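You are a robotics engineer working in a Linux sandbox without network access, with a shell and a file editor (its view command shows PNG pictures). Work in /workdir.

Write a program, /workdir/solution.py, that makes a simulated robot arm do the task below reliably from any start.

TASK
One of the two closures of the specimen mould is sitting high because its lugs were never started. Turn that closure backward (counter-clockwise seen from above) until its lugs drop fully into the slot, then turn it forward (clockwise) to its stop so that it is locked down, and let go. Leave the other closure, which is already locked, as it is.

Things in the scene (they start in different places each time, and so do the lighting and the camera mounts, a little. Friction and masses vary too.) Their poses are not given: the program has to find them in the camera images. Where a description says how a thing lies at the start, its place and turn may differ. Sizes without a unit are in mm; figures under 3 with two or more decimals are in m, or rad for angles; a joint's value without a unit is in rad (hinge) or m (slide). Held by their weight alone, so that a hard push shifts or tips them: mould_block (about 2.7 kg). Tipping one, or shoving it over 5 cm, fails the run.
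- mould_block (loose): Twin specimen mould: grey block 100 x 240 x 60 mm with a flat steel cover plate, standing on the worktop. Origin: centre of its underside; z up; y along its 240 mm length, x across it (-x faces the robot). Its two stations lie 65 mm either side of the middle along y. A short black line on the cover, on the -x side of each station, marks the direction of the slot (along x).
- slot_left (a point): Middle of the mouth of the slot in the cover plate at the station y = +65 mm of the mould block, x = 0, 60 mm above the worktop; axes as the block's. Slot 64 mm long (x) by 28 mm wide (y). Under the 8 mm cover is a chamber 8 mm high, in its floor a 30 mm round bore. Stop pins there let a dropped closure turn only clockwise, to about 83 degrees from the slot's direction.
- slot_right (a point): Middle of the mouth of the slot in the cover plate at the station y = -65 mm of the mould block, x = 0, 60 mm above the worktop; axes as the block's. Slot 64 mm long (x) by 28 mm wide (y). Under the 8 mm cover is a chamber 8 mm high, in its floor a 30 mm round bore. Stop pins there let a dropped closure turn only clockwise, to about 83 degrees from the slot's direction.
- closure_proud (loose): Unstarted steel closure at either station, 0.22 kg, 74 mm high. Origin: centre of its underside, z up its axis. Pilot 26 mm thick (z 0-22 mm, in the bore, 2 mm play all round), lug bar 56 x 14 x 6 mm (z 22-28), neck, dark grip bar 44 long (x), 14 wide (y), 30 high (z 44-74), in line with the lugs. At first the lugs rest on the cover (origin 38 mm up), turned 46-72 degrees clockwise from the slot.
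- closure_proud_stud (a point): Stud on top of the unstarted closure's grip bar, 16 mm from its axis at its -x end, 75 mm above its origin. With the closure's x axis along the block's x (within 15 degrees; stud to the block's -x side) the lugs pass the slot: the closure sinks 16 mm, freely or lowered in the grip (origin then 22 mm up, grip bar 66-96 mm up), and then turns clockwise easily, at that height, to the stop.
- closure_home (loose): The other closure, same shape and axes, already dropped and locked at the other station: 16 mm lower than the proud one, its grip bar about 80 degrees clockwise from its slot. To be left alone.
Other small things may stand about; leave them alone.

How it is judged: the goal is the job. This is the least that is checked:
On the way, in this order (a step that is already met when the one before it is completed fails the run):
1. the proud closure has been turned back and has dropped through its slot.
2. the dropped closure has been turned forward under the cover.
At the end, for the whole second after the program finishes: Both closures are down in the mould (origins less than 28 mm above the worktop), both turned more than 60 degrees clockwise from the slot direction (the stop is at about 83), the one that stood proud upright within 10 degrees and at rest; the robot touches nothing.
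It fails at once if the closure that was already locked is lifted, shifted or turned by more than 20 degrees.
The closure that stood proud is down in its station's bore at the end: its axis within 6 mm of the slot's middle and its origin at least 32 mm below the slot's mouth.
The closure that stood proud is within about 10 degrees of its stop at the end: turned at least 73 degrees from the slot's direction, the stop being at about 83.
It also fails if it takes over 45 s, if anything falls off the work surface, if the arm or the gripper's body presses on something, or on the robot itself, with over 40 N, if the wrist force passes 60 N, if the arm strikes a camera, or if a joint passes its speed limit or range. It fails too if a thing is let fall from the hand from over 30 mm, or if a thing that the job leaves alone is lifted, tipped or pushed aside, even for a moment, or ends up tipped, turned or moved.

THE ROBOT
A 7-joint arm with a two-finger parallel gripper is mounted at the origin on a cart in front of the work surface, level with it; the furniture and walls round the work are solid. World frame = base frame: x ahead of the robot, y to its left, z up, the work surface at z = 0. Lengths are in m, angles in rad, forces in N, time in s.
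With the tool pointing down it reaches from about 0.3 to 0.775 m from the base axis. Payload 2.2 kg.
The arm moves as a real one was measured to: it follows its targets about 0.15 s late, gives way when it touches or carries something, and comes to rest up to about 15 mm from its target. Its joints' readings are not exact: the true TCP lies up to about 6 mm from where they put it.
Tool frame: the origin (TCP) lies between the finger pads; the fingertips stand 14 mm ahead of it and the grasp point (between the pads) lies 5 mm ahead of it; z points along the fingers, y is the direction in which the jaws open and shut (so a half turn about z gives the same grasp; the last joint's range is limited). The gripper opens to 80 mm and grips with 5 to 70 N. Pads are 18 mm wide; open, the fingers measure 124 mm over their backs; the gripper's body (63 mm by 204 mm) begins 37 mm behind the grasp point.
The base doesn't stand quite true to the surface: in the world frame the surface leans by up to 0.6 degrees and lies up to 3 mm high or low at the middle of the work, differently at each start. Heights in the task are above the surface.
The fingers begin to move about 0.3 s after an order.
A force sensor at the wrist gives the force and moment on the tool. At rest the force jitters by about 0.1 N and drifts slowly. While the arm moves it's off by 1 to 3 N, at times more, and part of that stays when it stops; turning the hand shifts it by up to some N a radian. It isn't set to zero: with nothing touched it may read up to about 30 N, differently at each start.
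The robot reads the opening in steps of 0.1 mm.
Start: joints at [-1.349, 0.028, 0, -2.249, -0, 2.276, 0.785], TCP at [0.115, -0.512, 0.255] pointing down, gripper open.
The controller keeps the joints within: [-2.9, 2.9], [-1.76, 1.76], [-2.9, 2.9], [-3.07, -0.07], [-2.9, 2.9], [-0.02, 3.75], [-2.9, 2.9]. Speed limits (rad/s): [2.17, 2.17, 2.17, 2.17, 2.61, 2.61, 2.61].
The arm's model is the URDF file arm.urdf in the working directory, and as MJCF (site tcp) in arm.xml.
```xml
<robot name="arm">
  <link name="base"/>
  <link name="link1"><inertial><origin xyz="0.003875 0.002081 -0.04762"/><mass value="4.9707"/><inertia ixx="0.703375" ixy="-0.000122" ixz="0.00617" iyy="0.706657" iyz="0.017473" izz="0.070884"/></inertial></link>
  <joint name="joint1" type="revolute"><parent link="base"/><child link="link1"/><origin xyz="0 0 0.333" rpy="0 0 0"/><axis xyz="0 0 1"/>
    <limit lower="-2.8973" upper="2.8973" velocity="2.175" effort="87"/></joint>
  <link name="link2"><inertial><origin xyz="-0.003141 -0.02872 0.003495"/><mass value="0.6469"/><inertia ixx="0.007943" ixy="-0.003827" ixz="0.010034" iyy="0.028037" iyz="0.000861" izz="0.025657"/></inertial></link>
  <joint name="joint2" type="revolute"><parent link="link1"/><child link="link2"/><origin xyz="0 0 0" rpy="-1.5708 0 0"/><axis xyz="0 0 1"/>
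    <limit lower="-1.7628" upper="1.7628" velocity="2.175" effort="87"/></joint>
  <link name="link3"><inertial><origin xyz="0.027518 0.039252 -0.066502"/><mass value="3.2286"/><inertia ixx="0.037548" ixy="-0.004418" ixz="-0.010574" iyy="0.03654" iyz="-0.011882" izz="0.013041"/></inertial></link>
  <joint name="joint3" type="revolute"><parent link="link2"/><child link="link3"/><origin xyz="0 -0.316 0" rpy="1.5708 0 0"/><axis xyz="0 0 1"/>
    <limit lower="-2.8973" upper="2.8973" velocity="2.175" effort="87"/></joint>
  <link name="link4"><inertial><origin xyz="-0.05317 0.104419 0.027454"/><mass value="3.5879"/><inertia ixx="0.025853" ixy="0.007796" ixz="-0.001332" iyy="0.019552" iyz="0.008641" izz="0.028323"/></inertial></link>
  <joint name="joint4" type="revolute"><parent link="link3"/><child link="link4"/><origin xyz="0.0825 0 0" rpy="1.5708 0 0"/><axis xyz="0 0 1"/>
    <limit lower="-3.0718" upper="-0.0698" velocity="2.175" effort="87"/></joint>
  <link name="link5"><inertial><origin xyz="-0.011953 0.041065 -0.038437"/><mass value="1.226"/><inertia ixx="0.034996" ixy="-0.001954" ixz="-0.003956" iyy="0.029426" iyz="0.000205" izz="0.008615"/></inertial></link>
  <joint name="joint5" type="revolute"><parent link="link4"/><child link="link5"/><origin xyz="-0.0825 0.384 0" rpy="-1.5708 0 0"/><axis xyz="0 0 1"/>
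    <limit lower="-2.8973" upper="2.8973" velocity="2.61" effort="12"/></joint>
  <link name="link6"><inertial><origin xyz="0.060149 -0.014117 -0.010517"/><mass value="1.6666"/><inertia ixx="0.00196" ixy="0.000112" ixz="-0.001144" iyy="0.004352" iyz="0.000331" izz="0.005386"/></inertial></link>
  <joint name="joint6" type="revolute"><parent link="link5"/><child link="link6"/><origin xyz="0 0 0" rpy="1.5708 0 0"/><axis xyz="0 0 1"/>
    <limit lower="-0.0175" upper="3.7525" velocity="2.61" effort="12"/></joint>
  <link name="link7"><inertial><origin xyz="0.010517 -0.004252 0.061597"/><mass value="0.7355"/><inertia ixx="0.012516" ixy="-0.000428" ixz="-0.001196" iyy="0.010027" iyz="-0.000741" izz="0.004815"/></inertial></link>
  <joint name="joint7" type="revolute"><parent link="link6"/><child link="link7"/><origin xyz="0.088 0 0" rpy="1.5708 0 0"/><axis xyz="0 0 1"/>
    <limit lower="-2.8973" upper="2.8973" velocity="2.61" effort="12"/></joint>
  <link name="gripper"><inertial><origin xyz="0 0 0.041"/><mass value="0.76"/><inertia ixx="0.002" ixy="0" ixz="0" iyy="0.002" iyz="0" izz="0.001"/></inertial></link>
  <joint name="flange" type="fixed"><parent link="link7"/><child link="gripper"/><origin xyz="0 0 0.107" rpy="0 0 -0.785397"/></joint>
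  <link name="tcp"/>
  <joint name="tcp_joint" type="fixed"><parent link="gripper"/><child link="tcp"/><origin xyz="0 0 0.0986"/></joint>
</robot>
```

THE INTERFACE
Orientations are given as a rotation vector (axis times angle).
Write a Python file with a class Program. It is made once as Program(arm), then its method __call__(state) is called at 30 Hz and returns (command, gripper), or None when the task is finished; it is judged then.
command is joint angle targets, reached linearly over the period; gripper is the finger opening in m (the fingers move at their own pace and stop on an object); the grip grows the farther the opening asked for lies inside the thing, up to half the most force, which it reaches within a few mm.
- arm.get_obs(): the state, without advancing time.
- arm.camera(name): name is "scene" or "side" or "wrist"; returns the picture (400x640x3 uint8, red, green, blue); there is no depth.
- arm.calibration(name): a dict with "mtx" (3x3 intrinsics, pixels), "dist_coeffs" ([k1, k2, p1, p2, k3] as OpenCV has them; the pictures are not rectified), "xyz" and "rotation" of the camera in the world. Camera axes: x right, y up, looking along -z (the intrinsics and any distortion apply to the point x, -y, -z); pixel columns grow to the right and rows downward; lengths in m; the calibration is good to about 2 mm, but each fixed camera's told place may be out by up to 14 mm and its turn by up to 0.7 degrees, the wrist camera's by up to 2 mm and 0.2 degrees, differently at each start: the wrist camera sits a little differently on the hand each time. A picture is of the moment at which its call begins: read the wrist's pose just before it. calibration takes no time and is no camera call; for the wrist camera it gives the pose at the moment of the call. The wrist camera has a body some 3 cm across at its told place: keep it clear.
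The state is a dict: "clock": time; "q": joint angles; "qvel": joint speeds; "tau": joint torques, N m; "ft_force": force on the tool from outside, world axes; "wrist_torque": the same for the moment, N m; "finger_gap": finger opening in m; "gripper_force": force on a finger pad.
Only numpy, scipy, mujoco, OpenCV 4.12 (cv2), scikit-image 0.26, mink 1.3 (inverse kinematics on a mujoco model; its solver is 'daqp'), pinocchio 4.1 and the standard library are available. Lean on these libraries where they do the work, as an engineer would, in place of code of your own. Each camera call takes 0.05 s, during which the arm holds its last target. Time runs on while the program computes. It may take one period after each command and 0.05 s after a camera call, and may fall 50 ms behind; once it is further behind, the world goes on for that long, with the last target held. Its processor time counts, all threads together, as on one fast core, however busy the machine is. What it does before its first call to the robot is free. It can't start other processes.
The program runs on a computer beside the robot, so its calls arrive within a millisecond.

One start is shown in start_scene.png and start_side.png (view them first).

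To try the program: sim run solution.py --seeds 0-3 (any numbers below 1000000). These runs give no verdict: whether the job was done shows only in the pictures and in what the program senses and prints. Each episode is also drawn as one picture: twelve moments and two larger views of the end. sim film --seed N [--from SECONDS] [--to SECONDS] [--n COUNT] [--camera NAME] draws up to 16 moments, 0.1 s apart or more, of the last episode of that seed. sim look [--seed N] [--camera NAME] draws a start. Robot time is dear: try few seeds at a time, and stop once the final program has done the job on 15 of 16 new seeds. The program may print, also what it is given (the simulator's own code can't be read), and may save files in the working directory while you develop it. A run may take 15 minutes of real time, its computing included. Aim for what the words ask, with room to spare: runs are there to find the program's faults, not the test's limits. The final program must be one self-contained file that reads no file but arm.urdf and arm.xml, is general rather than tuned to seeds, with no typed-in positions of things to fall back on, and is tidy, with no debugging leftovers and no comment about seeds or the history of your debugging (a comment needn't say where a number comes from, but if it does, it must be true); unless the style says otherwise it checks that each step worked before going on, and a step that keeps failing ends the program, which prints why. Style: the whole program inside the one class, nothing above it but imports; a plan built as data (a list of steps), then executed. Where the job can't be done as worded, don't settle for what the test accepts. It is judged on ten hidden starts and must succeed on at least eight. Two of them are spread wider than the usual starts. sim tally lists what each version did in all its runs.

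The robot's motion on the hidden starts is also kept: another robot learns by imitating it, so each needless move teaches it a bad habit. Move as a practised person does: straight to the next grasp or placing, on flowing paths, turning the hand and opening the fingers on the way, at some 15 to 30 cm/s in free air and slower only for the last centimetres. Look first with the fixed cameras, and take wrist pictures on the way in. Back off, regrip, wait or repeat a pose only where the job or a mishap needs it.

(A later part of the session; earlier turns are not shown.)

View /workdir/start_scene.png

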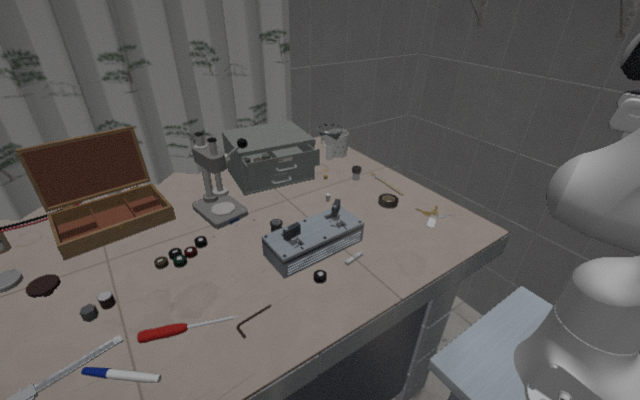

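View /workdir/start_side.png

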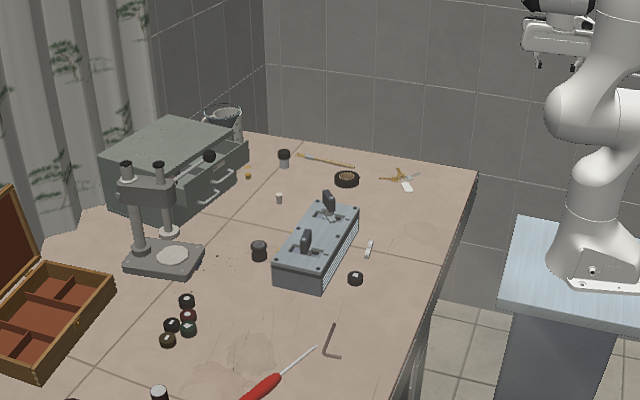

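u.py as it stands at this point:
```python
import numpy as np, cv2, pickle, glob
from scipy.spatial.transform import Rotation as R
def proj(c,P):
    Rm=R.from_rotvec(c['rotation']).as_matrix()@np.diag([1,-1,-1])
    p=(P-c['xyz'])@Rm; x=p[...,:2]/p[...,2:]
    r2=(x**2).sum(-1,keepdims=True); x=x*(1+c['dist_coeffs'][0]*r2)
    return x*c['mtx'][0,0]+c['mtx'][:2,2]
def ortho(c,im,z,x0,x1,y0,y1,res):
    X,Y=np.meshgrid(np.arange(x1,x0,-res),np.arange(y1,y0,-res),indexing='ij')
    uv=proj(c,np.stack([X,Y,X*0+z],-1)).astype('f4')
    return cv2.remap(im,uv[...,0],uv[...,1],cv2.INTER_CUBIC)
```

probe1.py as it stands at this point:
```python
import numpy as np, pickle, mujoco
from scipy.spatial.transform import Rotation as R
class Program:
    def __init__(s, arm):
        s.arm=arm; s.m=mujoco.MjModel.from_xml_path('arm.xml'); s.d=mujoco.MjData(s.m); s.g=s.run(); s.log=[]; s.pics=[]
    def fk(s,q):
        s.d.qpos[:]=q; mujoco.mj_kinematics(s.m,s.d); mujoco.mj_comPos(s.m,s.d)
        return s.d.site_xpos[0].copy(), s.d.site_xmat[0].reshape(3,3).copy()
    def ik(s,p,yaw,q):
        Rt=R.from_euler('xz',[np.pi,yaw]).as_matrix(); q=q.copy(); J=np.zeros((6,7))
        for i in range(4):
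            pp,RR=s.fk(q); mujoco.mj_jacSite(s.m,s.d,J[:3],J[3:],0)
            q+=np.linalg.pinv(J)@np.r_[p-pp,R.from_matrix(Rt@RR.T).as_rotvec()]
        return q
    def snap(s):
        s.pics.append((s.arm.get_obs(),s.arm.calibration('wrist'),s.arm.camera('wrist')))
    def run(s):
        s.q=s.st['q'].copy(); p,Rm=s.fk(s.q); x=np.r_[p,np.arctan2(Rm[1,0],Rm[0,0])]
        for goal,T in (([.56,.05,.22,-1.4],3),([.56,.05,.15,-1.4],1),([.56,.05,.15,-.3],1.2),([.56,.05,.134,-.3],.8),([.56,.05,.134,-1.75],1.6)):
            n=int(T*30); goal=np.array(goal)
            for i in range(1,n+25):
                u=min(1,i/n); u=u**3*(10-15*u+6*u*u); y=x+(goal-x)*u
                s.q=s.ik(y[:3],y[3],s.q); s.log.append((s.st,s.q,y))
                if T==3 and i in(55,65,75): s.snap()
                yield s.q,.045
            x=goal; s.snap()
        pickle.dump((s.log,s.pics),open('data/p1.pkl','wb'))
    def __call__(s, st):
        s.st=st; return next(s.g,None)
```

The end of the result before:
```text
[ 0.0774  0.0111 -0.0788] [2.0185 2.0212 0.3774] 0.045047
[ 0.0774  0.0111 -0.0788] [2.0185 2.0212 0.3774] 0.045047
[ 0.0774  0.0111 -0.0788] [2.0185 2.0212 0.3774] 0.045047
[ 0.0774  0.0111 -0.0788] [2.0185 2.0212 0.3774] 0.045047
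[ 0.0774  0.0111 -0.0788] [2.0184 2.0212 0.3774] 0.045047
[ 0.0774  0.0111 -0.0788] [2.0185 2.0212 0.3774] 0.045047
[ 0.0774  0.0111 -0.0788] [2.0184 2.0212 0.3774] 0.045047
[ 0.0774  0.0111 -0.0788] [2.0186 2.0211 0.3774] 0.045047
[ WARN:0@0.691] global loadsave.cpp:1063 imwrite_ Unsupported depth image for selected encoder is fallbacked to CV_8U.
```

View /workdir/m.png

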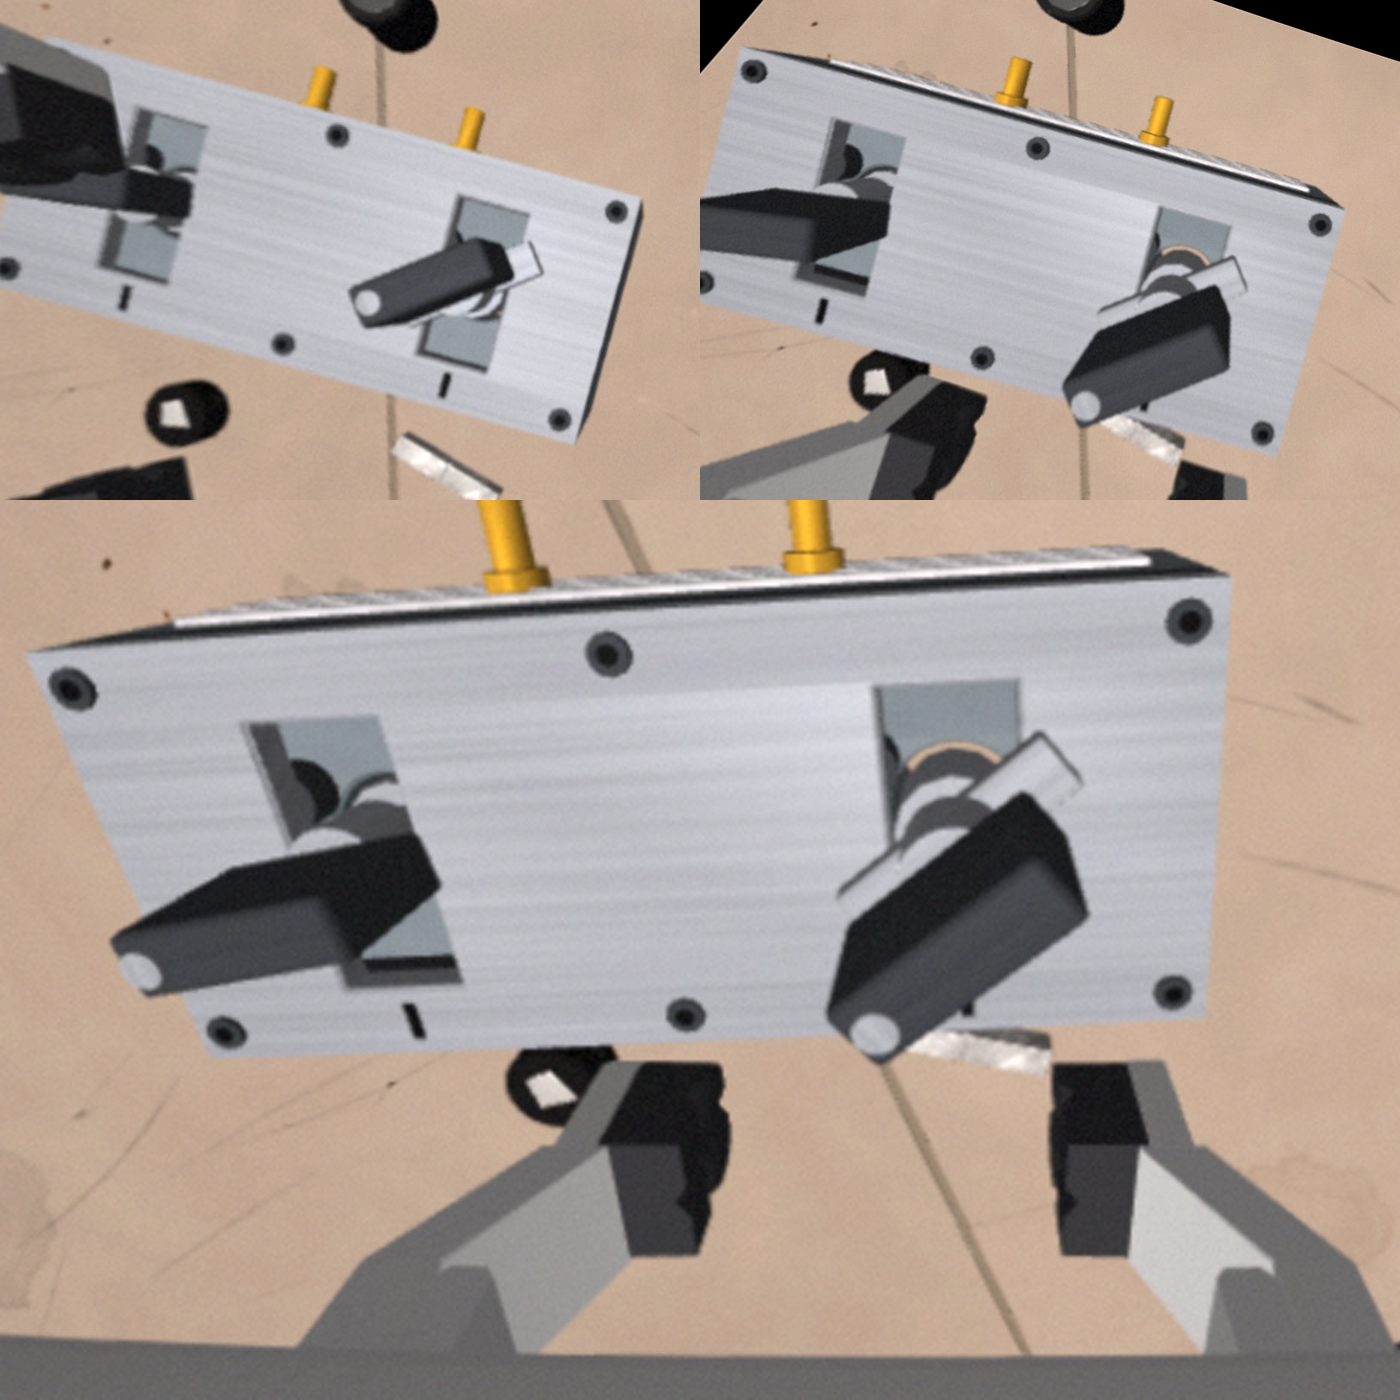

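```bash
cd /workdir; cat > solution.py <<'E'
from collections import deque
from itertools import product
from types import SimpleNamespace

import cv2
import mink
import mujoco
import numpy as np
from scipy.optimize import least_squares
from scipy.spatial.transform import Rotation


class Program:
    """Seats and locks the proud bayonet closure of the twin specimen mould.

    A pose is (x, y, z, yaw) in the world: of the middle of the cover's top for
    the mould, of the middle of a grip bar, or of the TCP with the tool pointing
    down. A step is a generator that yields once per control period and returns
    None if it worked, or else the reason why it did not.
    """

    # The mould.
    COVER_HALF = np.array([0.050, 0.120])
    COVER_HEIGHT = 0.060
    STATIONS = (0.065, -0.065)
    BAR_HALF = np.array([0.022, 0.007, 0.015])
    BAR_PROUD = 0.037  # height of a bar's middle above the cover
    BAR_SEATED = 0.021
    STOP_ANGLE = np.radians(83)
    LOCKED_ANGLE = np.radians(77)

    # The robot.
    DT = 1 / 30
    LAG_TICKS = 5
    GRASP_AHEAD = 0.005
    WRIST_RANGE = 2.82
    WORKSPACE = np.array([[0.22, -0.45], [0.88, 0.45]])

    # The motion.
    OPEN, SHUT = 0.040, 0.004
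    TRAVEL_SPEED = 0.29
    TURN_SPEED = 1.3
    SEAT_FORCE = 5.0
    STOP_TORQUE = 0.2
    BUMP_FORCE = 14.0
    TRIES = 3

    def __init__(self, arm):
        self.arm = arm
        cv2.setNumThreads(1)
        model = mujoco.MjModel.from_xml_path("arm.xml")
        self.measured = mink.Configuration(model)
        self.wanted = mink.Configuration(model)
        self.tool_task = mink.FrameTask("tcp", "site", 1.0, 0.5)
        self.elbow_task = mink.PostureTask(model, cost=[0, 0, 1, 0, 0, 0, 0])
        self.elbow_task.set_target(np.zeros(7))
        self.recent = deque(maxlen=self.LAG_TICKS)
        self.trim = np.zeros(7)
        self.state = self.target = self.opening = None
        self.mould = self.station = self.bar = None
        self.half_turn = 0.0
        self.grip_height = None

        # Each step: what it is for, the action, and what to do before a retry.
        self.plan = [
            ("find the proud closure", self.survey, []),
            ("reach its grip bar", self.reach, [self.rise]),
            ("grip the bar", self.grip, [self.let_go, self.rise, self.reach]),
            ("turn back to the slot", self.turn_back, [self.unload]),
            ("lower the lugs through the slot", self.lower, [self.wiggle]),
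            ("turn forward to the stop", self.lock, [self.turn_back, self.lower]),
            ("let go", self.let_go, []),
            ("withdraw", self.rise, []),
            ("see that it is locked", self.inspect, []),
        ]
        self.running = self.execute()

    def __call__(self, state):
        self.state = state
        if self.target is None:
            self.wanted.update(state["q"])
            self.target, self.opening = self.hand(), min(state["finger_gap"], 0.08)
        try:
            next(self.running)
        except StopIteration:
            return None
        self.recent.append(self.joints_for(self.target))
        return self.recent[-1] + self.trim, self.opening

    def execute(self):
        for name, action, recovery in self.plan:
            fault = yield from action()
            for _ in range(self.TRIES - 1):
                if not fault:
                    break
                print(f"Trying again to {name}: {fault}.")
                for step in recovery + [action]:
                    fault = yield from step()
                    if fault:
                        break
            if fault:
                print(f"Stopped, could not {name}: {fault}.")
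                if self.opening == self.SHUT and not (yield from self.let_go()):
                    yield from self.rise()
                return
        print("The closure is locked down.")

    # ------------------------------------------------------------------ steps

    def survey(self):
        """Find the mould and its proud closure with the two fixed cameras."""
        views = [self.look("scene"), self.look("side")]
        sightings = []
        for view in views:
            rough = self.search_cover(view, self.WORKSPACE, np.radians(np.arange(-88, 90, 4)))
            mould = self.fit_cover(view, rough, free=[0, 1, 3])
            if mould is not None:
                sightings.append((view, mould))
        yield
        if not sightings:
            return "neither fixed camera shows the mould"
        poses = np.array([mould for _, mould in sightings])
        if np.any(np.ptp(poses, axis=0) > [0.09, 0.09, 0.01, 0.15]):
            return "the fixed cameras disagree about the mould"
        self.mould = poses.mean(axis=0)

        evidence = []
        for station in self.STATIONS:
            proud, angle = self.match_bar(sightings, station, self.BAR_PROUD, range(36, 83, 3))
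            seated, _ = self.match_bar(sightings, station, self.BAR_SEATED, range(74, 87, 3))
            evidence.append((proud - seated, station, angle))
        if max(evidence)[0] <= 0:
            return "neither closure stands proud"
        _, self.station, angle = max(evidence)
        self.bar = self.bar_pose(self.mould, self.station, self.BAR_PROUD, angle)

        # Of the two equal grasps, take the nearer unless the wrist would run out of range.
        past_stop = np.r_[self.bar[:3], self.mould[3] - self.STOP_ANGLE - np.radians(10)]
        start = self.wanted.q
        for pose in np.linspace(self.target, past_stop, 12):
            wrist = self.joints_for(pose)[6]
        self.wanted.update(start)
        self.half_turn = np.pi if wrist > self.WRIST_RANGE else 0.0

    def reach(self):
        """Sweep over and down round the bar, correcting the aim from wrist pictures."""
        self.opening = self.OPEN
        start, aim = self.target.copy(), self.grasp_pose()
        eased_aim = aim.copy()
        across = 0.8 + max(np.linalg.norm((aim - start)[:2]) / self.TRAVEL_SPEED,
                           abs(aim[3] - start[3]) / self.TURN_SPEED)
        descent, total = 2.0, across + 0.95
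        picture_times = [across - 0.6, across - 0.15, across + 0.2]
        seen, free_force = False, self.state["ft_force"]
        for t in self.ticks(total):
            if picture_times and t >= picture_times[0]:
                picture_times.pop(0)
                seen = self.refine() or seen
                free_force = self.state["ft_force"]
                if not picture_times and not seen:
                    return "the wrist camera does not show the proud closure"
            if abs(self.state["ft_force"][2] - free_force[2]) > self.BUMP_FORCE:
                return "the fingers bumped into something"
            aim += 0.25 * (self.grasp_pose() - aim)
            eased_aim += 0.25 * (aim - eased_aim)
            share = np.full(4, self.progress(t, across, 0.6, 1.0))
            share[2] = self.progress(t - total + descent, descent, 0.7, 1.3)
            self.target = start + share * (eased_aim - start)
            if t > across - 0.4:
                self.trim_joints()
            yield
        for _ in self.ticks(1.5):
            if np.all(np.abs(self.hand() - self.target) < [0.002, 0.002, 0.004, 0.04]):
                return None
            self.trim_joints()
            yield
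        return "the hand did not arrive"

    def grip(self):
        self.opening = self.SHUT
        width = 2 * self.BAR_HALF[1]
        for _ in self.ticks(2.0):
            gap = self.state["finger_gap"]
            if gap > width + 0.010:
                self.trim_joints()
            if self.holding() and self.state["gripper_force"] > 15:
                self.grip_height = self.hand()[2]
                return None
            yield
        return f"the fingers stopped {1000 * gap:.0f} mm apart"

    def turn_back(self):
        """Turn counter-clockwise until the lugs lie along the slot."""
        turn = self.mould[3] + self.half_turn - self.target[3]
        yield from self.move([0, 0, 0, turn], 0.35 + abs(turn) / self.TURN_SPEED, 0.35)
        for _ in self.ticks(0.6):
            if not self.holding():
                return "the bar slipped in the fingers"
            if abs(self.turned()) < np.radians(8):
                return None
            yield
        return "the closure would not turn"

    def lower(self):
        """Sink until the lugs are felt to rest, and check that it is on the chamber's floor."""
        drop = self.BAR_PROUD - self.BAR_SEATED
        for t in self.ticks(3.0):
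            sunk = self.grip_height - self.hand()[2]
            if sunk > drop - 0.002 and self.support() > self.SEAT_FORCE:
                return None
            if self.support() > self.BUMP_FORCE or sunk > drop + 0.005:
                break
            speed = np.interp(sunk, [0.4 * drop, 0.85 * drop], [0.035, 0.010])
            self.target[2] -= speed * min(1, t / 0.15) * self.DT
            yield
        return f"the closure sank {1000 * sunk:.0f} mm, not {1000 * drop:.0f}"

    def lock(self):
        """Turn clockwise, slowing near the stop, until the stop is felt."""
        free_torque = self.state["wrist_torque"][2]
        for t in self.ticks(6.0):
            asked = self.mould[3] + self.half_turn - self.target[3]
            torque = self.state["wrist_torque"][2] - free_torque
            near_stop = self.turned() > self.LOCKED_ANGLE
            blocked = torque > (1.0 if near_stop else 2.5) * self.STOP_TORQUE
            if blocked or asked > self.STOP_ANGLE + np.radians(10):
                break
            speed = np.clip(4.0 * (self.STOP_ANGLE - asked), 0.15, self.TURN_SPEED)
            self.target[3] -= speed * min(1, t / 0.3) * self.DT
            self.rest_lightly()
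            yield
        self.target[3] = self.hand()[3]
        if not self.holding():
            return "the bar slipped in the fingers"
        if not near_stop:
            return f"it jammed {np.degrees(self.turned()):.0f} degrees from the slot"
        if not blocked:
            return "the stop was not felt"

    def let_go(self):
        self.opening = self.OPEN
        for _ in self.ticks(2.0):
            yield
            if self.state["finger_gap"] > 2 * self.BAR_HALF[1] + 0.010:
                return None
        return "the fingers did not open"

    def rise(self):
        """Lift the open hand clear of the bars."""
        height = self.mould[2] + 0.115
        yield from self.move([0, 0, height - self.target[2], 0], 0.9, 0.45)
        if self.hand()[2] < height - 0.03:
            return "the hand did not come clear"

    def inspect(self):
        view = self.look("wrist")
        mould = self.fit_cover(view, self.mould, free=[0, 1, 2, 3])
        yield
        if mould is None:
            return "the wrist camera does not show the mould"
        bar = self.fit_bar(view, mould, self.BAR_SEATED, self.BAR_PROUD)
        if bar is None:
            return "the closure is not seen to be down"
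        if mould[3] - bar[3] < self.LOCKED_ANGLE:
            return f"it lies only {np.degrees(mould[3] - bar[3]):.0f} degrees from the slot"

    def unload(self):
        for _ in self.ticks(0.5):
            self.rest_lightly()
            yield

    def wiggle(self):
        """Rock the closure about the slot's direction, resting lightly, to free its lugs."""
        middle, duration = self.target[3], 1.6
        for t in self.ticks(duration):
            self.target[3] = middle + np.radians(8) * np.sin(2 * np.pi * t / duration)
            self.rest_lightly()
            yield

    # ----------------------------------------------------- motion and sensing

    def ticks(self, duration):
        return self.DT * np.arange(1, np.ceil(duration / self.DT) + 1)

    @staticmethod
    def progress(t, duration, speed_up, slow_down):
        """Share of a move done at time t, with smooth ramps either side of a steady speed."""
        times = np.linspace(0, duration, 200)
        ramp = np.minimum(1, np.minimum(times / speed_up, (duration - times) / slow_down))
        done = np.cumsum(1 - np.cos(np.pi * ramp))
        return np.interp(t, times, done / done[-1])

    def move(self, change, duration, ramp):
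        start = self.target.copy()
        for t in self.ticks(duration):
            self.target = start + self.progress(t, duration, ramp, ramp) * np.array(change)
            yield

    def joints_for(self, pose):
        down = mink.SO3.from_rpy_radians(np.pi, 0.0, pose[3])
        self.tool_task.set_target(mink.SE3.from_rotation_and_translation(down, pose[:3]))
        for _ in range(2):
            change = mink.solve_ik(self.wanted, [self.tool_task, self.elbow_task], 1.0, "daqp", 1e-6)
            self.wanted.integrate_inplace(change, 1.0)
        return self.wanted.q

    def trim_joints(self):
        """Integrate away the error that friction leaves in the joints; for free air only."""
        error = self.recent[0] - self.state["q"]
        self.trim = np.clip(self.trim + 3.5 * self.DT * error, -0.06, 0.06)

    def rest_lightly(self):
        """Adjust the height so that the lugs keep a light contact with what is under them."""
        self.target[2] += np.clip(0.002 * (self.support() - 2.0), -0.02, 0.02) * self.DT

    def hand(self):
        self.measured.update(self.state["q"])
        tool = self.measured.get_transform_frame_to_world("tcp", "site")
        yaw = tool.rotation().compute_yaw_radians()
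        if self.target is not None:
            yaw = np.unwrap([self.target[3], yaw])[1]
        return np.r_[tool.translation(), yaw]

    def grasp_pose(self):
        return self.bar + [0, 0, self.GRASP_AHEAD, self.half_turn]

    def turned(self):
        """Clockwise angle of the held bar from the slot."""
        return self.mould[3] + self.half_turn - self.hand()[3]

    def holding(self):
        return abs(self.state["finger_gap"] - 2 * self.BAR_HALF[1]) < 0.003

    def support(self):
        """Upward force on the tool, beyond what the empty hand felt."""
        return self.state["ft_force"][2] - self.free_force

    # ----------------------------------------------------------------- vision

    def look(self, camera):
        """Take a picture, undistorted and with its colours relative to the worktop's.

        'steel' is 1 on the warm-coloured worktop, higher on the cover and lower
        on dark things; 'clear' marks the pixels that the hand does not hide.
        """
        state, lens = self.arm.get_obs(), self.arm.calibration(camera)
        image = cv2.undistort(self.arm.camera(camera), lens["mtx"], lens["dist_coeffs"])
        axes = (Rotation.from_rotvec(lens["rotation"]).as_matrix() * [1, -1, -1]).T
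        view = SimpleNamespace(matrix=lens["mtx"] @ np.c_[axes, -axes @ lens["xyz"]],
                               clear=np.ones(image.shape[:2], np.float32))
        if camera == "wrist":
            self.measured.update(state["q"])
            tool = self.measured.get_transform_frame_to_world("tcp", "site").as_matrix()
            finger = state["finger_gap"] / 2 + 0.013
            parts = [([0, side * finger, -0.012, 0], [0.013, 0.017, 0.029]) for side in (1, -1)]
            parts.append(([0, 0, -0.036, 0], [0.034, 0.104, 0.004]))
            for place, half in parts:
                corners = self.box(place, half) @ tool[:3, :3].T + tool[:3, 3]
                hull = cv2.convexHull(self.project(view, corners).astype(np.int32))
                cv2.fillConvexPoly(view.clear, hull, 0)
        spots = np.array(list(product(*np.linspace(*self.WORKSPACE, 30).T, [0.0])))
        pixels = self.project(view, spots)[None]
        shown = self.sample(view.clear, pixels) > 0.99
        worktop = np.median(self.sample(image, pixels)[shown], axis=0)
        red, green, blue = cv2.split(image / np.maximum(worktop, 1).astype(np.float32))
        view.steel, view.light = 2 * blue - red, green
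        return view

    @staticmethod
    def project(view, points):
        rays = points @ view.matrix[:, :3].T + view.matrix[:, 3]
        return rays[:, :2] / np.maximum(rays[:, 2:], 1e-3)

    @staticmethod
    def sample(image, pixels):
        return cv2.remap(image, pixels.astype(np.float32), None, cv2.INTER_LINEAR)

    @staticmethod
    def place(pose, points):
        c, s = np.cos(pose[3]), np.sin(pose[3])
        return np.asarray(points) @ [[c, s, 0], [-s, c, 0], [0, 0, 1]] + pose[:3]

    def box(self, pose, half):
        return self.place(pose, np.array(list(product((-1, 1), repeat=3))) * half)

    def cover_corners(self, margin=0.0):
        x, y = self.COVER_HALF + margin
        return np.array([[x, y, 0], [-x, y, 0], [-x, -y, 0], [x, -y, 0]])

    def bar_pose(self, mould, station, height, angle):
        return np.r_[self.place(mould, [0, station, height]), mould[3] - angle]

    def search_cover(self, view, region, yaws):
        """Rough pose of the cover: the best match of its rectangle in a view from above."""
        cell, reach = 0.004, 38
        (x, y), size = region[0], np.round((region[1] - region[0]) / cell).astype(int)
        grid = np.array([[cell, 0, x], [0, cell, y], [0, 0, self.COVER_HEIGHT], [0, 0, 1]])
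        votes = np.clip((view.steel - 1.17) / 0.15, -1, 1) * view.clear
        above = cv2.warpPerspective(votes, view.matrix @ grid, tuple(size),
                                    flags=cv2.INTER_LINEAR | cv2.WARP_INVERSE_MAP)
        matches = []
        for yaw in yaws:
            pattern = np.zeros((2 * reach + 1,) * 2, np.float32)
            for margin, weight in ((0.016, -1.5), (0.0, 1.0)):
                outline = self.place([0, 0, 0, yaw], self.cover_corners(margin))[:, :2]
                cv2.fillConvexPoly(pattern, np.round(outline / cell + reach).astype(np.int32), weight)
            scores = cv2.filter2D(above, -1, pattern, borderType=cv2.BORDER_CONSTANT)
            _, score, _, (column, row) = cv2.minMaxLoc(scores)
            matches.append((score, x + cell * column, y + cell * row, self.COVER_HEIGHT, yaw))
        return np.array(max(matches)[1:])

    def fit_outline(self, view, image, corners, pose, free, spans):
        """Fit the outline of a convex body to the edges where the image falls outward.

        Only the pose's entries in 'free' change. Each round looks for edges within
        one of the spans, in pixels. Returns None if too little of the outline is found.
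        """
        pose = pose.copy()
        for span in spans:
            seen = self.project(view, self.place(pose, corners))
            first = cv2.convexHull(seen.astype(np.float32), returnPoints=False).ravel()
            points, normals = [], []
            for a, b in zip(first, np.roll(first, -1)):
                dx, dy = seen[b] - seen[a]
                length = max(np.hypot(dx, dy), 1e-6)
                for share in np.linspace(0.08, 0.92, int(np.clip(length / 3, 2, 50))):
                    points.append(corners[a] + share * (corners[b] - corners[a]))
                    normals.append([dy / length, -dx / length])
            points, normals = np.array(points), np.array(normals)
            pixels = self.project(view, self.place(pose, points))
            offsets = np.arange(-span - 1, span + 1.1, 0.25)
            lines = pixels[:, None] + offsets[:, None] * normals[:, None]
            profiles = cv2.GaussianBlur(self.sample(image, lines), (9, 1), 2)
            falls = profiles[:, :-8] - profiles[:, 8:]
            visible = self.sample(view.clear, lines).min(axis=1) > 0.99
            found = visible & (falls.max(axis=1) > 0.1)
            if found.sum() < 15:
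                return None
            edges = pixels + offsets[4 + falls.argmax(axis=1), None] * normals

            def misfit(values):
                pose[free] = values
                gaps = self.project(view, self.place(pose, points)) - edges
                return np.sum(gaps * normals, axis=1)[found]

            best = least_squares(misfit, pose[free], loss="cauchy", f_scale=span / 6,
                                 x_scale="jac", max_nfev=12)
            agreeing = np.sum(np.abs(misfit(best.x)) < 1.2) / visible.sum()
        return pose if agreeing > 0.55 else None

    def fit_cover(self, view, pose, free):
        return self.fit_outline(view, view.steel, self.cover_corners(), pose, free, (8, 4, 3))

    def match_bar(self, sightings, station, height, degrees):
        """Score and angle of the bar at this height whose outline holds most dark pixels."""
        angles, scores = np.radians(degrees), np.zeros(len(degrees))
        for view, mould in sightings:
            votes = np.clip((0.6 - view.light) / 0.15, -1, 1) * view.clear
            for i, angle in enumerate(angles):
                corners = self.box(self.bar_pose(mould, station, height, angle), self.BAR_HALF)
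                hull = cv2.convexHull(np.round(16 * self.project(view, corners)).astype(np.int32))
                inside = cv2.fillConvexPoly(np.zeros(votes.shape, np.uint8), hull, 1, shift=4)
                scores[i] += votes[inside.view(bool)].sum()
        return scores.max(), angles[scores.argmax()]

    def fit_bar(self, view, mould, height, other_height):
        """Pose of the chosen closure's bar, or None if it is not at the given height."""
        sighting, degrees = [(view, mould)], range(0, 100, 4)
        score, angle = self.match_bar(sighting, self.station, height, degrees)
        if score <= self.match_bar(sighting, self.station, other_height, degrees)[0]:
            return None
        rough = self.bar_pose(mould, self.station, height, angle)
        bar = self.fit_outline(view, -np.clip(view.light, 0.3, 0.9),
                               self.box(np.zeros(4), self.BAR_HALF), rough, [0, 1, 3], (6, 3))
        return bar if bar is not None and np.linalg.norm((bar - rough)[:2]) < 0.006 else None

    def refine(self):
        """Update the mould's and the bar's poses from a wrist picture; True if both showed."""
        view = self.look("wrist")
        region = self.mould[:2] + np.array([[-0.19], [0.19]])
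        rough = self.search_cover(view, region, [self.mould[3]])
        mould = self.fit_cover(view, rough, free=[0, 1, 2, 3])
        if mould is None or np.any(np.abs(mould - self.mould) > [0.06, 0.06, 0.015, 0.1]):
            return False
        bar = self.fit_bar(view, mould, self.BAR_PROUD, self.BAR_SEATED)
        if bar is not None:
            self.mould, self.bar = mould, bar
        return bar is not None
E
python - <<'E'
s=open('solution.py').read()
s=s.replace('''seen, free_force = False, self.state["ft_force"]''','''seen, self.free_force = False, self.state["ft_force"][2]''')
s=s.replace('''                free_force = self.state["ft_force"]\n''','')
s=s.replace('''abs(self.state["ft_force"][2] - free_force[2])''','self.support()')
s=s.replace('''            if gap > width + 0.010:
                self.trim_joints()
''','''            if gap > width + 0.010:
                self.trim_joints()
                self.free_force += 0.3 * self.support()
''')
s=s.replace("self.grip_height = None","self.grip_height = self.free_force = None")
open('solution.py','w').write(s)
E
cat > off.py <<'E'
from u import *
import time
from solution import Program
np.set_printoptions(precision=4,suppress=True,linewidth=200)
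class Fake:
    def get_obs(s): return s.d['st']
    def calibration(s,n): return s.d[n][0]
    def camera(s,n): return s.d[n][1]
def draw(p,n,mould=None,bar=None):
    v=p.look(n); c,im=p.arm.d[n]; im=cv2.undistort(im,c['mtx'],c['dist_coeffs']); im[v.clear<.5,2]=120
    for pts,col in ((p.place(p.mould if mould is None else mould,p.cover_corners()),(0,255,0)),(p.box(p.bar if bar is None else bar,p.BAR_HALF),(255,0,0))):
        cv2.polylines(im,[cv2.convexHull((p.project(v,pts)*16).astype('i4'))],True,col,1,cv2.LINE_AA,4)
    return im
def start(d):
    a=Fake(); a.d=d; p=Program(a); p.state=d['st']; p.wanted.update(d['st']['q']); p.target=p.hand()
    g=p.survey()
    try:
        while 1: next(g)
    except StopIteration as e: p.fault=e.value
    return p
def sheet(I,n):
    I=I+[I[0]*0]*(-len(I)%n); cv2.imwrite('m.png',np.vstack([np.hstack(I[i:i+n]) for i in range(0,len(I),n)])[...,::-1])
if __name__=='__main__':
  for f in ('49142','290083'):
    d=pickle.load(open(f'data/start_{f}.pkl','rb')); t=time.process_time(); p=start(d); print(p.fault,p.mould,p.station,p.bar,p.half_turn,time.process_time()-t)
  L,P=pickle.load(open('data/p1.pkl','rb')); I=[]
  for st,c,im in P:
    d['st']=st; d['wrist']=(c,im); t=time.process_time(); r=p.refine(); print(r,p.mould,p.bar,p.bar-p.bar_pose(p.mould,p.station,.037,0),time.process_time()-t); I.append(draw(p,'wrist'))
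  sheet(I[:6],2)
E
python off.py
```

View /workdir/m.png

```text
None [0.4373 0.1832 0.06   0.2672] -0.065 [ 0.4544  0.1205  0.097  -0.78  ] 0.0 0.33618073400000004
None [ 0.5699  0.1111  0.06   -0.3063] -0.065 [ 0.5503  0.0491  0.097  -1.1441] 0.0 0.32484047199999977
False [ 0.5699  0.1111  0.06   -0.3063] [ 0.5503  0.0491  0.097  -1.1441] [ 0.      0.      0.     -0.8378] 0.03131737000000001
False [ 0.5699  0.1111  0.06   -0.3063] [ 0.5503  0.0491  0.097  -1.1441] [ 0.      0.      0.     -0.8378] 0.036642673000000237
True [ 0.5816  0.1024  0.0659 -0.2653] [ 0.5636  0.0404  0.1029 -1.2645] [-0.0009  0.0007  0.     -0.9992] 0.041432662000000064
True [ 0.5835  0.1023  0.0655 -0.2675] [ 0.5654  0.0404  0.1025 -1.2301] [-0.001   0.0009  0.     -0.9626] 0.04171790899999994
False [ 0.5835  0.1023  0.0655 -0.2675] [ 0.5654  0.0404  0.1025 -1.2301] [-0.001   0.0009  0.     -0.9626] 0.04794562700000027
False [ 0.5835  0.1023  0.0655 -0.2675] [ 0.5654  0.0404  0.1025 -1.2301] [-0.001   0.0009  0.     -0.9626] 0.04603409999999997
False [ 0.5835  0.1023  0.0655 -0.2675] [ 0.5654  0.0404  0.1025 -1.2301] [-0.001   0.0009  0.     -0.9626] 0.04612213799999987
True [ 0.5829  0.1044  0.0662 -0.2635] [ 0.5656  0.0429  0.1032 -1.2067] [-0.0004  0.0013  0.     -0.9432] 0.04141089900000017
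```

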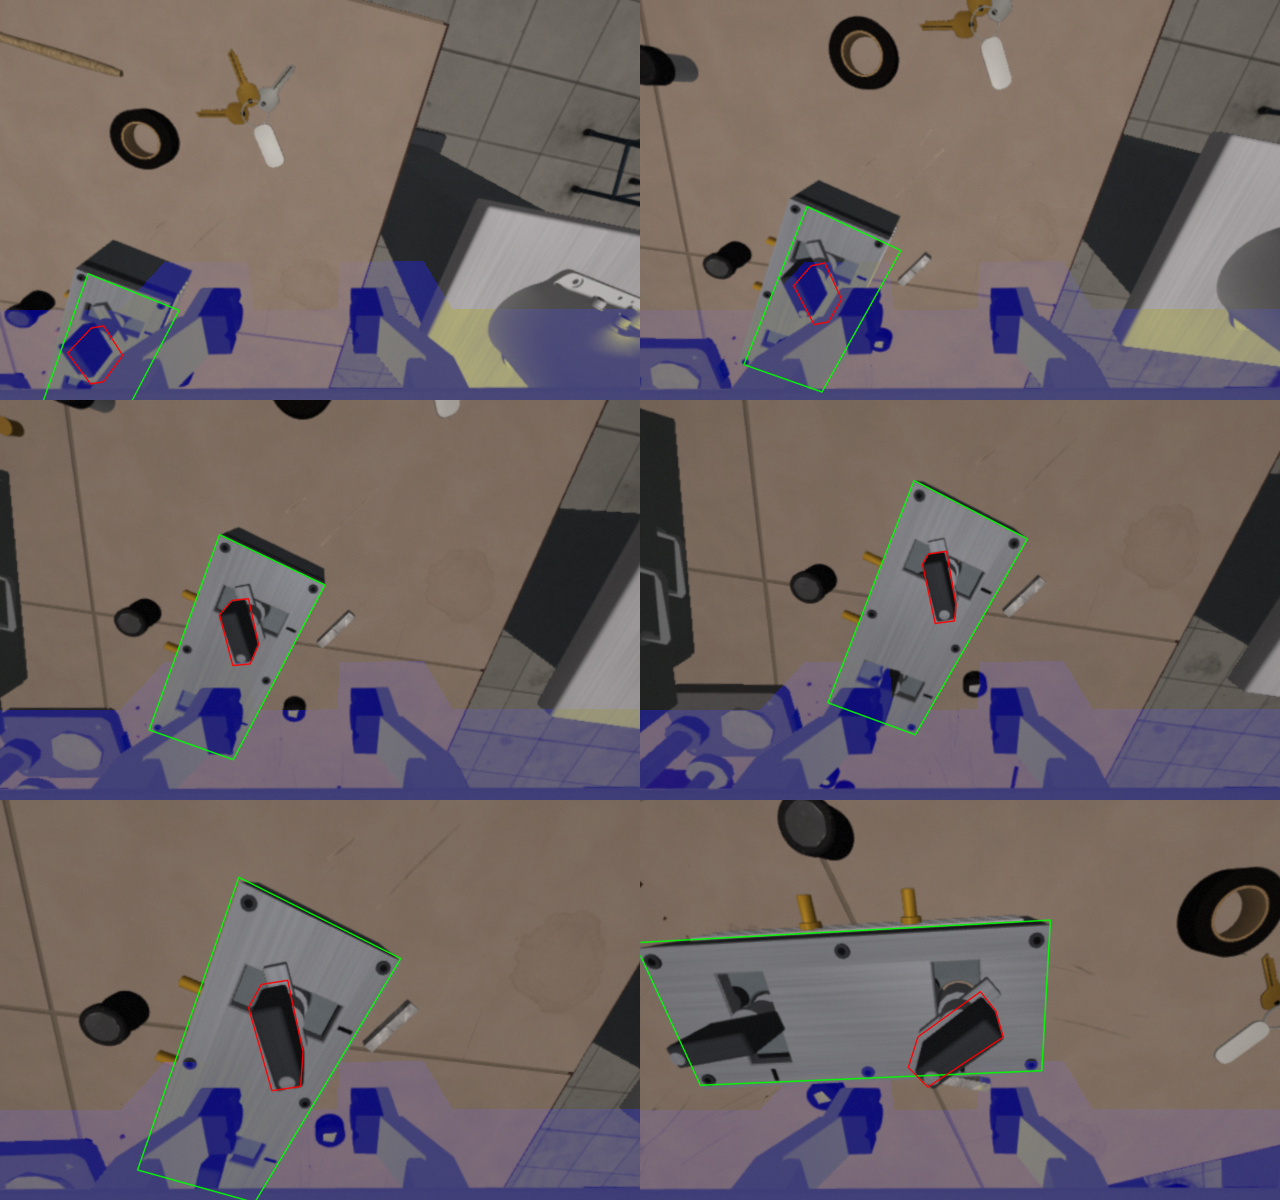

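```bash
cd /workdir; python - <<'E'
s=open('solution.py').read()
s=s.replace("parts.append(([0, 0, -0.036, 0], [0.034, 0.104, 0.004]))","parts.append(([0, 0, -0.042, 0], [0.024, 0.104, 0.004]))")
s=s.replace("[0.013, 0.017, 0.029]","[0.012, 0.016, 0.028]")
open('solution.py','w').write(s)
s=s.replace("        return pose if agreeing","        print('  fit',pose,agreeing,found.sum(),visible.sum(),np.percentile(misfit(best.x),[10,25,50,75,90]))\n        return pose if agreeing")
s=s.replace("        if score <= self","        print('  sc',score,angle,self.match_bar(sighting, self.station, other_height, degrees))\n        if score <= self")
open('dbg.py','w').write(s)
E
sed 's/from solution/from dbg/;s/sheet(I\[:6\],2)/sheet([cv2.resize(i[60:360,150:450],None,fx=2,fy=2)*1.5 for i in I[4:]],2)/' off.py > off2.py; python off2.py
```

View /workdir/m.png

```text
  fit [0.4398 0.1863 0.06   0.2647] 0.9156626506024096 80 83 [-0.2689 -0.0283  0.0276  0.2631  0.5639]
  fit [0.4347 0.1801 0.06   0.2697] 0.9012345679012346 77 81 [-0.5008 -0.2621 -0.0015  0.024   0.2501]
None [0.4373 0.1832 0.06   0.2672] -0.065 [ 0.4544  0.1205  0.097  -0.78  ] 0.0 0.360105951
  fit [ 0.5733  0.0946  0.06   -0.3152] 0.8055555555555556 64 72 [-0.4865 -0.2254  0.0098  0.1379  0.3185]
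  fit [ 0.5666  0.1276  0.06   -0.2975] 0.8571428571428571 83 84 [-0.0466  0.1725  0.4069  0.6315  1.4963]
None [ 0.5699  0.1111  0.06   -0.3063] -0.065 [ 0.5503  0.0491  0.097  -1.1441] 0.0 0.2931258050000001
False [ 0.5699  0.1111  0.06   -0.3063] [ 0.5503  0.0491  0.097  -1.1441] [ 0.      0.      0.     -0.8378] 0.031163016000000043
  fit [ 0.5755  0.1002  0.0699 -0.2622] 1.0 73 73 [-0.0286 -0.0279 -0.0096 -0.007   0.2235]
  sc 343.25640869140625 1.117010721276371 (np.float64(314.16241455078125), np.float64(0.0))
False [ 0.5699  0.1111  0.06   -0.3063] [ 0.5503  0.0491  0.097  -1.1441] [ 0.      0.      0.     -0.8378] 0.04415622900000016
  fit [ 0.5816  0.1024  0.0659 -0.2656] 1.0 108 108 [-0.2349 -0.034   0.0118  0.0517  0.236 ]
  sc 1181.4268798828125 0.9773843811168246 (np.float64(919.3271484375), np.float64(1.117010721276371))
  fit [ 0.5636  0.0403  0.1029 -1.2658] 0.58 49 50 [-0.2548  0.1486  0.5691  1.8747  2.5752]
True [ 0.5816  0.1024  0.0659 -0.2656] [ 0.5636  0.0403  0.1029 -1.2658] [-0.001   0.0007  0.     -1.0002] 0.037896200000000047
  fit [ 0.5835  0.1023  0.0653 -0.2672] 1.0 142 142 [-0.2431 -0.0112  0.0082  0.0144  0.016 ]
  sc 997.8095703125 0.9075712110370514 (np.float64(940.5555419921875), np.float64(0.9773843811168246))
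  fit [ 0.5655  0.0405  0.1023 -1.2284] 0.5862068965517241 55 58 [-0.0961  0.1266  0.8483  1.5732  2.0579]
True [ 0.5835  0.1023  0.0653 -0.2672] [ 0.5655  0.0405  0.1023 -1.2284] [-0.0009  0.0009  0.     -0.9612] 0.06506641700000015
  fit [ 0.5825  0.104   0.0658 -0.265 ] 1.0 117 117 [-0.0095 -0.0081  0.004   0.0058  0.0066]
  sc 2669.937255859375 0.9075712110370514 (np.float64(2194.566162109375), np.float64(1.0471975511965976))
  fit [ 0.5641  0.0421  0.1028 -1.2338] 0.4659090909090909 82 88 [-0.5422  0.1786  0.7868  2.2647  2.9242]
False [ 0.5835  0.1023  0.0653 -0.2672] [ 0.5655  0.0405  0.1023 -1.2284] [-0.0009  0.0009  0.     -0.9612] 0.03998087799999972
  fit [ 0.5808  0.1028  0.0662 -0.2658] 0.8546511627906976 156 172 [-0.4853 -0.2234  0.0264  0.263   0.8545]
  sc 3275.2470703125 0.8377580409572782 (np.float64(2224.8271484375), np.float64(0.6981317007977318))
  fit [ 0.5628  0.0403  0.1032 -1.1071] 0.5494505494505495 85 91 [-0.7069  0.0073  0.3709  2.0635  3.3409]
False [ 0.5835  0.1023  0.0653 -0.2672] [ 0.5655  0.0405  0.1023 -1.2284] [-0.0009  0.0009  0.     -0.9612] 0.0397454559999999
  fit [ 0.5805  0.1028  0.0658 -0.2658] 0.8181818181818182 121 143 [-0.2515 -0.0277  0.0115  0.2333  0.2759]
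  sc 4360.80126953125 0.8377580409572782 (np.float64(2774.26904296875), np.float64(0.767944870877505))
  fit [ 0.5623  0.0406  0.1028 -1.1154] 0.5 87 96 [-0.5988  0.1081  0.5619  2.3505  3.3402]
False [ 0.5835  0.1023  0.0653 -0.2672] [ 0.5655  0.0405  0.1023 -1.2284] [-0.0009  0.0009  0.     -0.9612] 0.046204629
  fit [ 0.5829  0.1044  0.0662 -0.2633] 1.0 80 80 [-0.049  -0.0165 -0.0004  0.012   0.0439]
  sc 4435.36328125 0.9075712110370514 (np.float64(3067.60595703125), np.float64(1.0471975511965976))
  fit [ 0.5656  0.0429  0.1032 -1.2047] 0.5319148936170213 65 94 [-0.4411 -0.1423  0.2287  1.0364  1.8413]
False [ 0.5835  0.1023  0.0653 -0.2672] [ 0.5655  0.0405  0.1023 -1.2284] [-0.0009  0.0009  0.     -0.9612] 0.03669017299999977
[ WARN:0@1.751] global loadsave.cpp:1063 imwrite_ Unsupported depth image for selected encoder is fallbacked to CV_8U.
```

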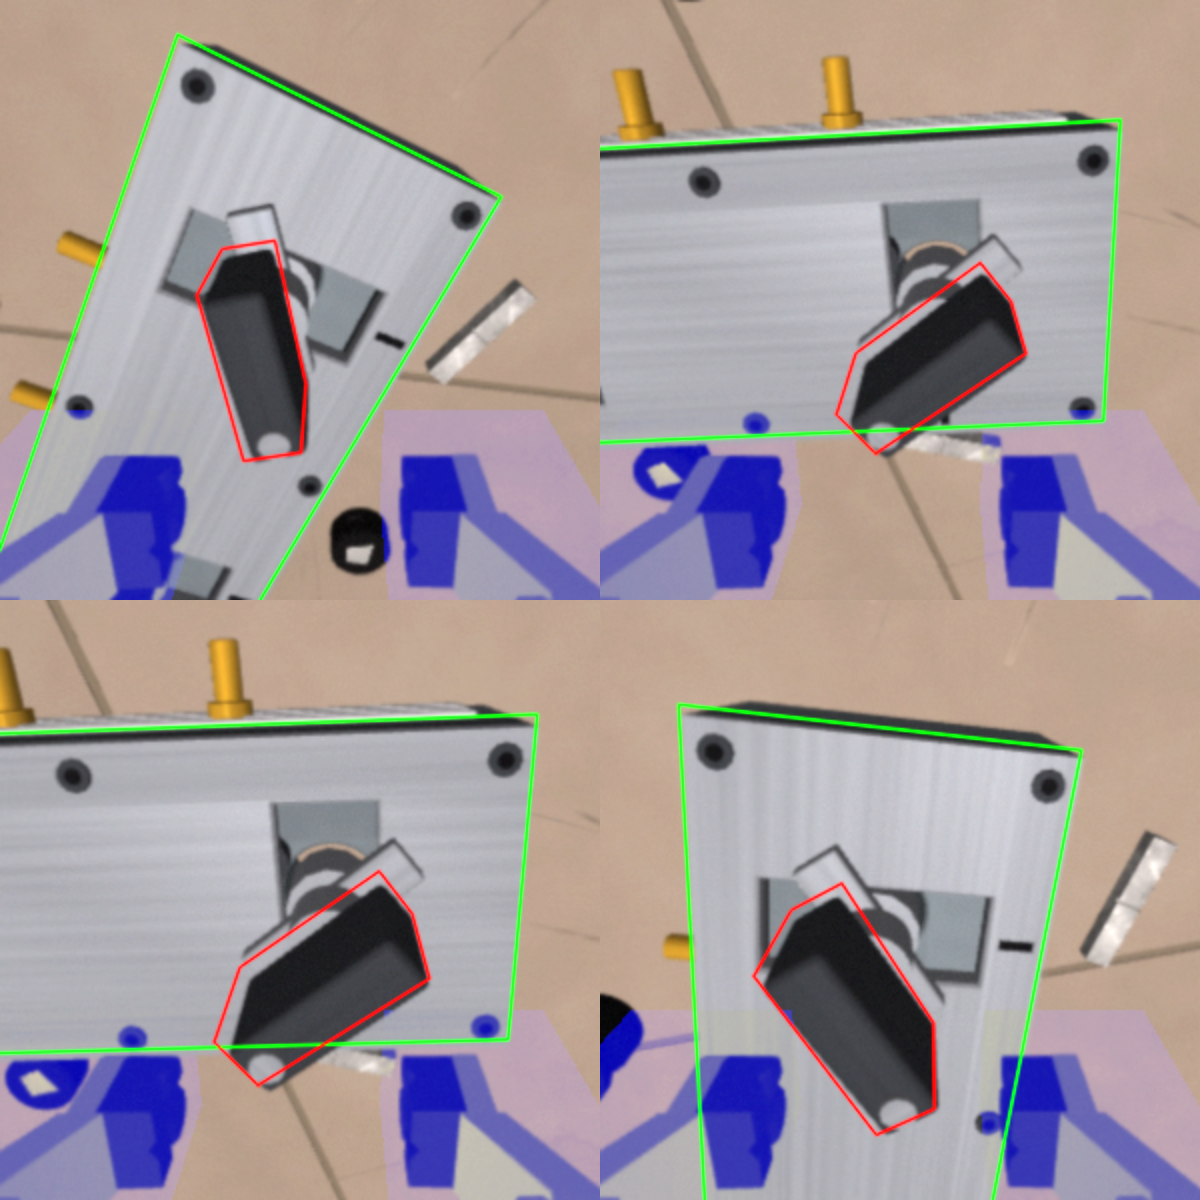

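```bash
cd /workdir; cat > meas.py <<'E'
from off import *
from scipy.optimize import least_squares
d=pickle.load(open('data/start_290083.pkl','rb')); p=start(d)
L,P=pickle.load(open('data/p1.pkl','rb')); V=[]
for st,c,im in P[2:]:
    d['st']=st; d['wrist']=(c,im); v=p.look('wrist'); m=p.fit_cover(v,np.array([.582,.103,.066,-.265]),[0,1,2,3]); V.append((v,m,cv2.undistort(im,c['mtx'],c['dist_coeffs'])))
U=p.box(np.zeros(4),np.ones(3))
def W(x,m,u): return p.place(p.bar_pose(m,-.065,.037,0)+x[:4],u*x[4:7])
x=np.array([0,0,0,-.9,.022,.007,.015])
for span in (6,4,3,3):
    O=[]
    for v,m,_ in V:
        s=p.project(v,W(x,m,U)); h=cv2.convexHull(s.astype('f4'),returnPoints=False).ravel(); us=[];ns=[]
        for a,b in zip(h,np.roll(h,-1)):
            e=s[b]-s[a]; e/=np.linalg.norm(e)
            for t in np.linspace(.15,.85,10): us.append(U[a]+t*(U[b]-U[a])); ns.append([e[1],-e[0]])
        us=np.array(us);ns=np.array(ns); px=p.project(v,W(x,m,us)); o=np.arange(-span-1,span+1.1,.25)
        pr=p.sample(v.light,px[:,None]+o[:,None]*ns[:,None]); k=(pr[:,8:]-pr[:,:-8]).argmax(1); O.append((us,ns,px+o[4+k,None]*ns))
    f=lambda x:np.concatenate([((p.project(v,W(x,m,us))-e)*ns).sum(1) for (v,m,_),(us,ns,e) in zip(V,O)])
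    x=least_squares(f,x,loss='cauchy',x_scale='jac').x; print(x,np.percentile(f(x),[10,25,50,75,90]))
I=[]
for v,m,im in V:
    s=p.project(v,W(x,m,U)); c=s.mean(0).astype(int)-60
    im=cv2.resize(im[c[1]:c[1]+120,c[0]:c[0]+120],None,fx=4,fy=4,interpolation=cv2.INTER_CUBIC)
    for q in (s-c+.5)*4: cv2.circle(im,tuple(q.astype(int)),2,(255,0,0),-1)
    I.append(cv2.convertScaleAbs(im,alpha=1.7))
sheet(I,3)
E
python meas.py
```

View /workdir/m.png

```text
[-0.001   0.0001 -0.0002 -0.9202  0.0214  0.0063  0.0146] [-0.9849 -0.4437  0.0046  0.3263  0.6229]
[-0.001   0.0001 -0.0003 -0.9193  0.0214  0.0063  0.0146] [-0.9636 -0.4433  0.0171  0.31    0.7183]
[-0.001   0.0001 -0.0003 -0.9196  0.0214  0.0063  0.0146] [-0.9957 -0.4831  0.0005  0.265   0.7417]
[-0.0009  0.0001 -0.0003 -0.9194  0.0214  0.0063  0.0146] [-0.9945 -0.4752  0.003   0.2624  0.7406]
```

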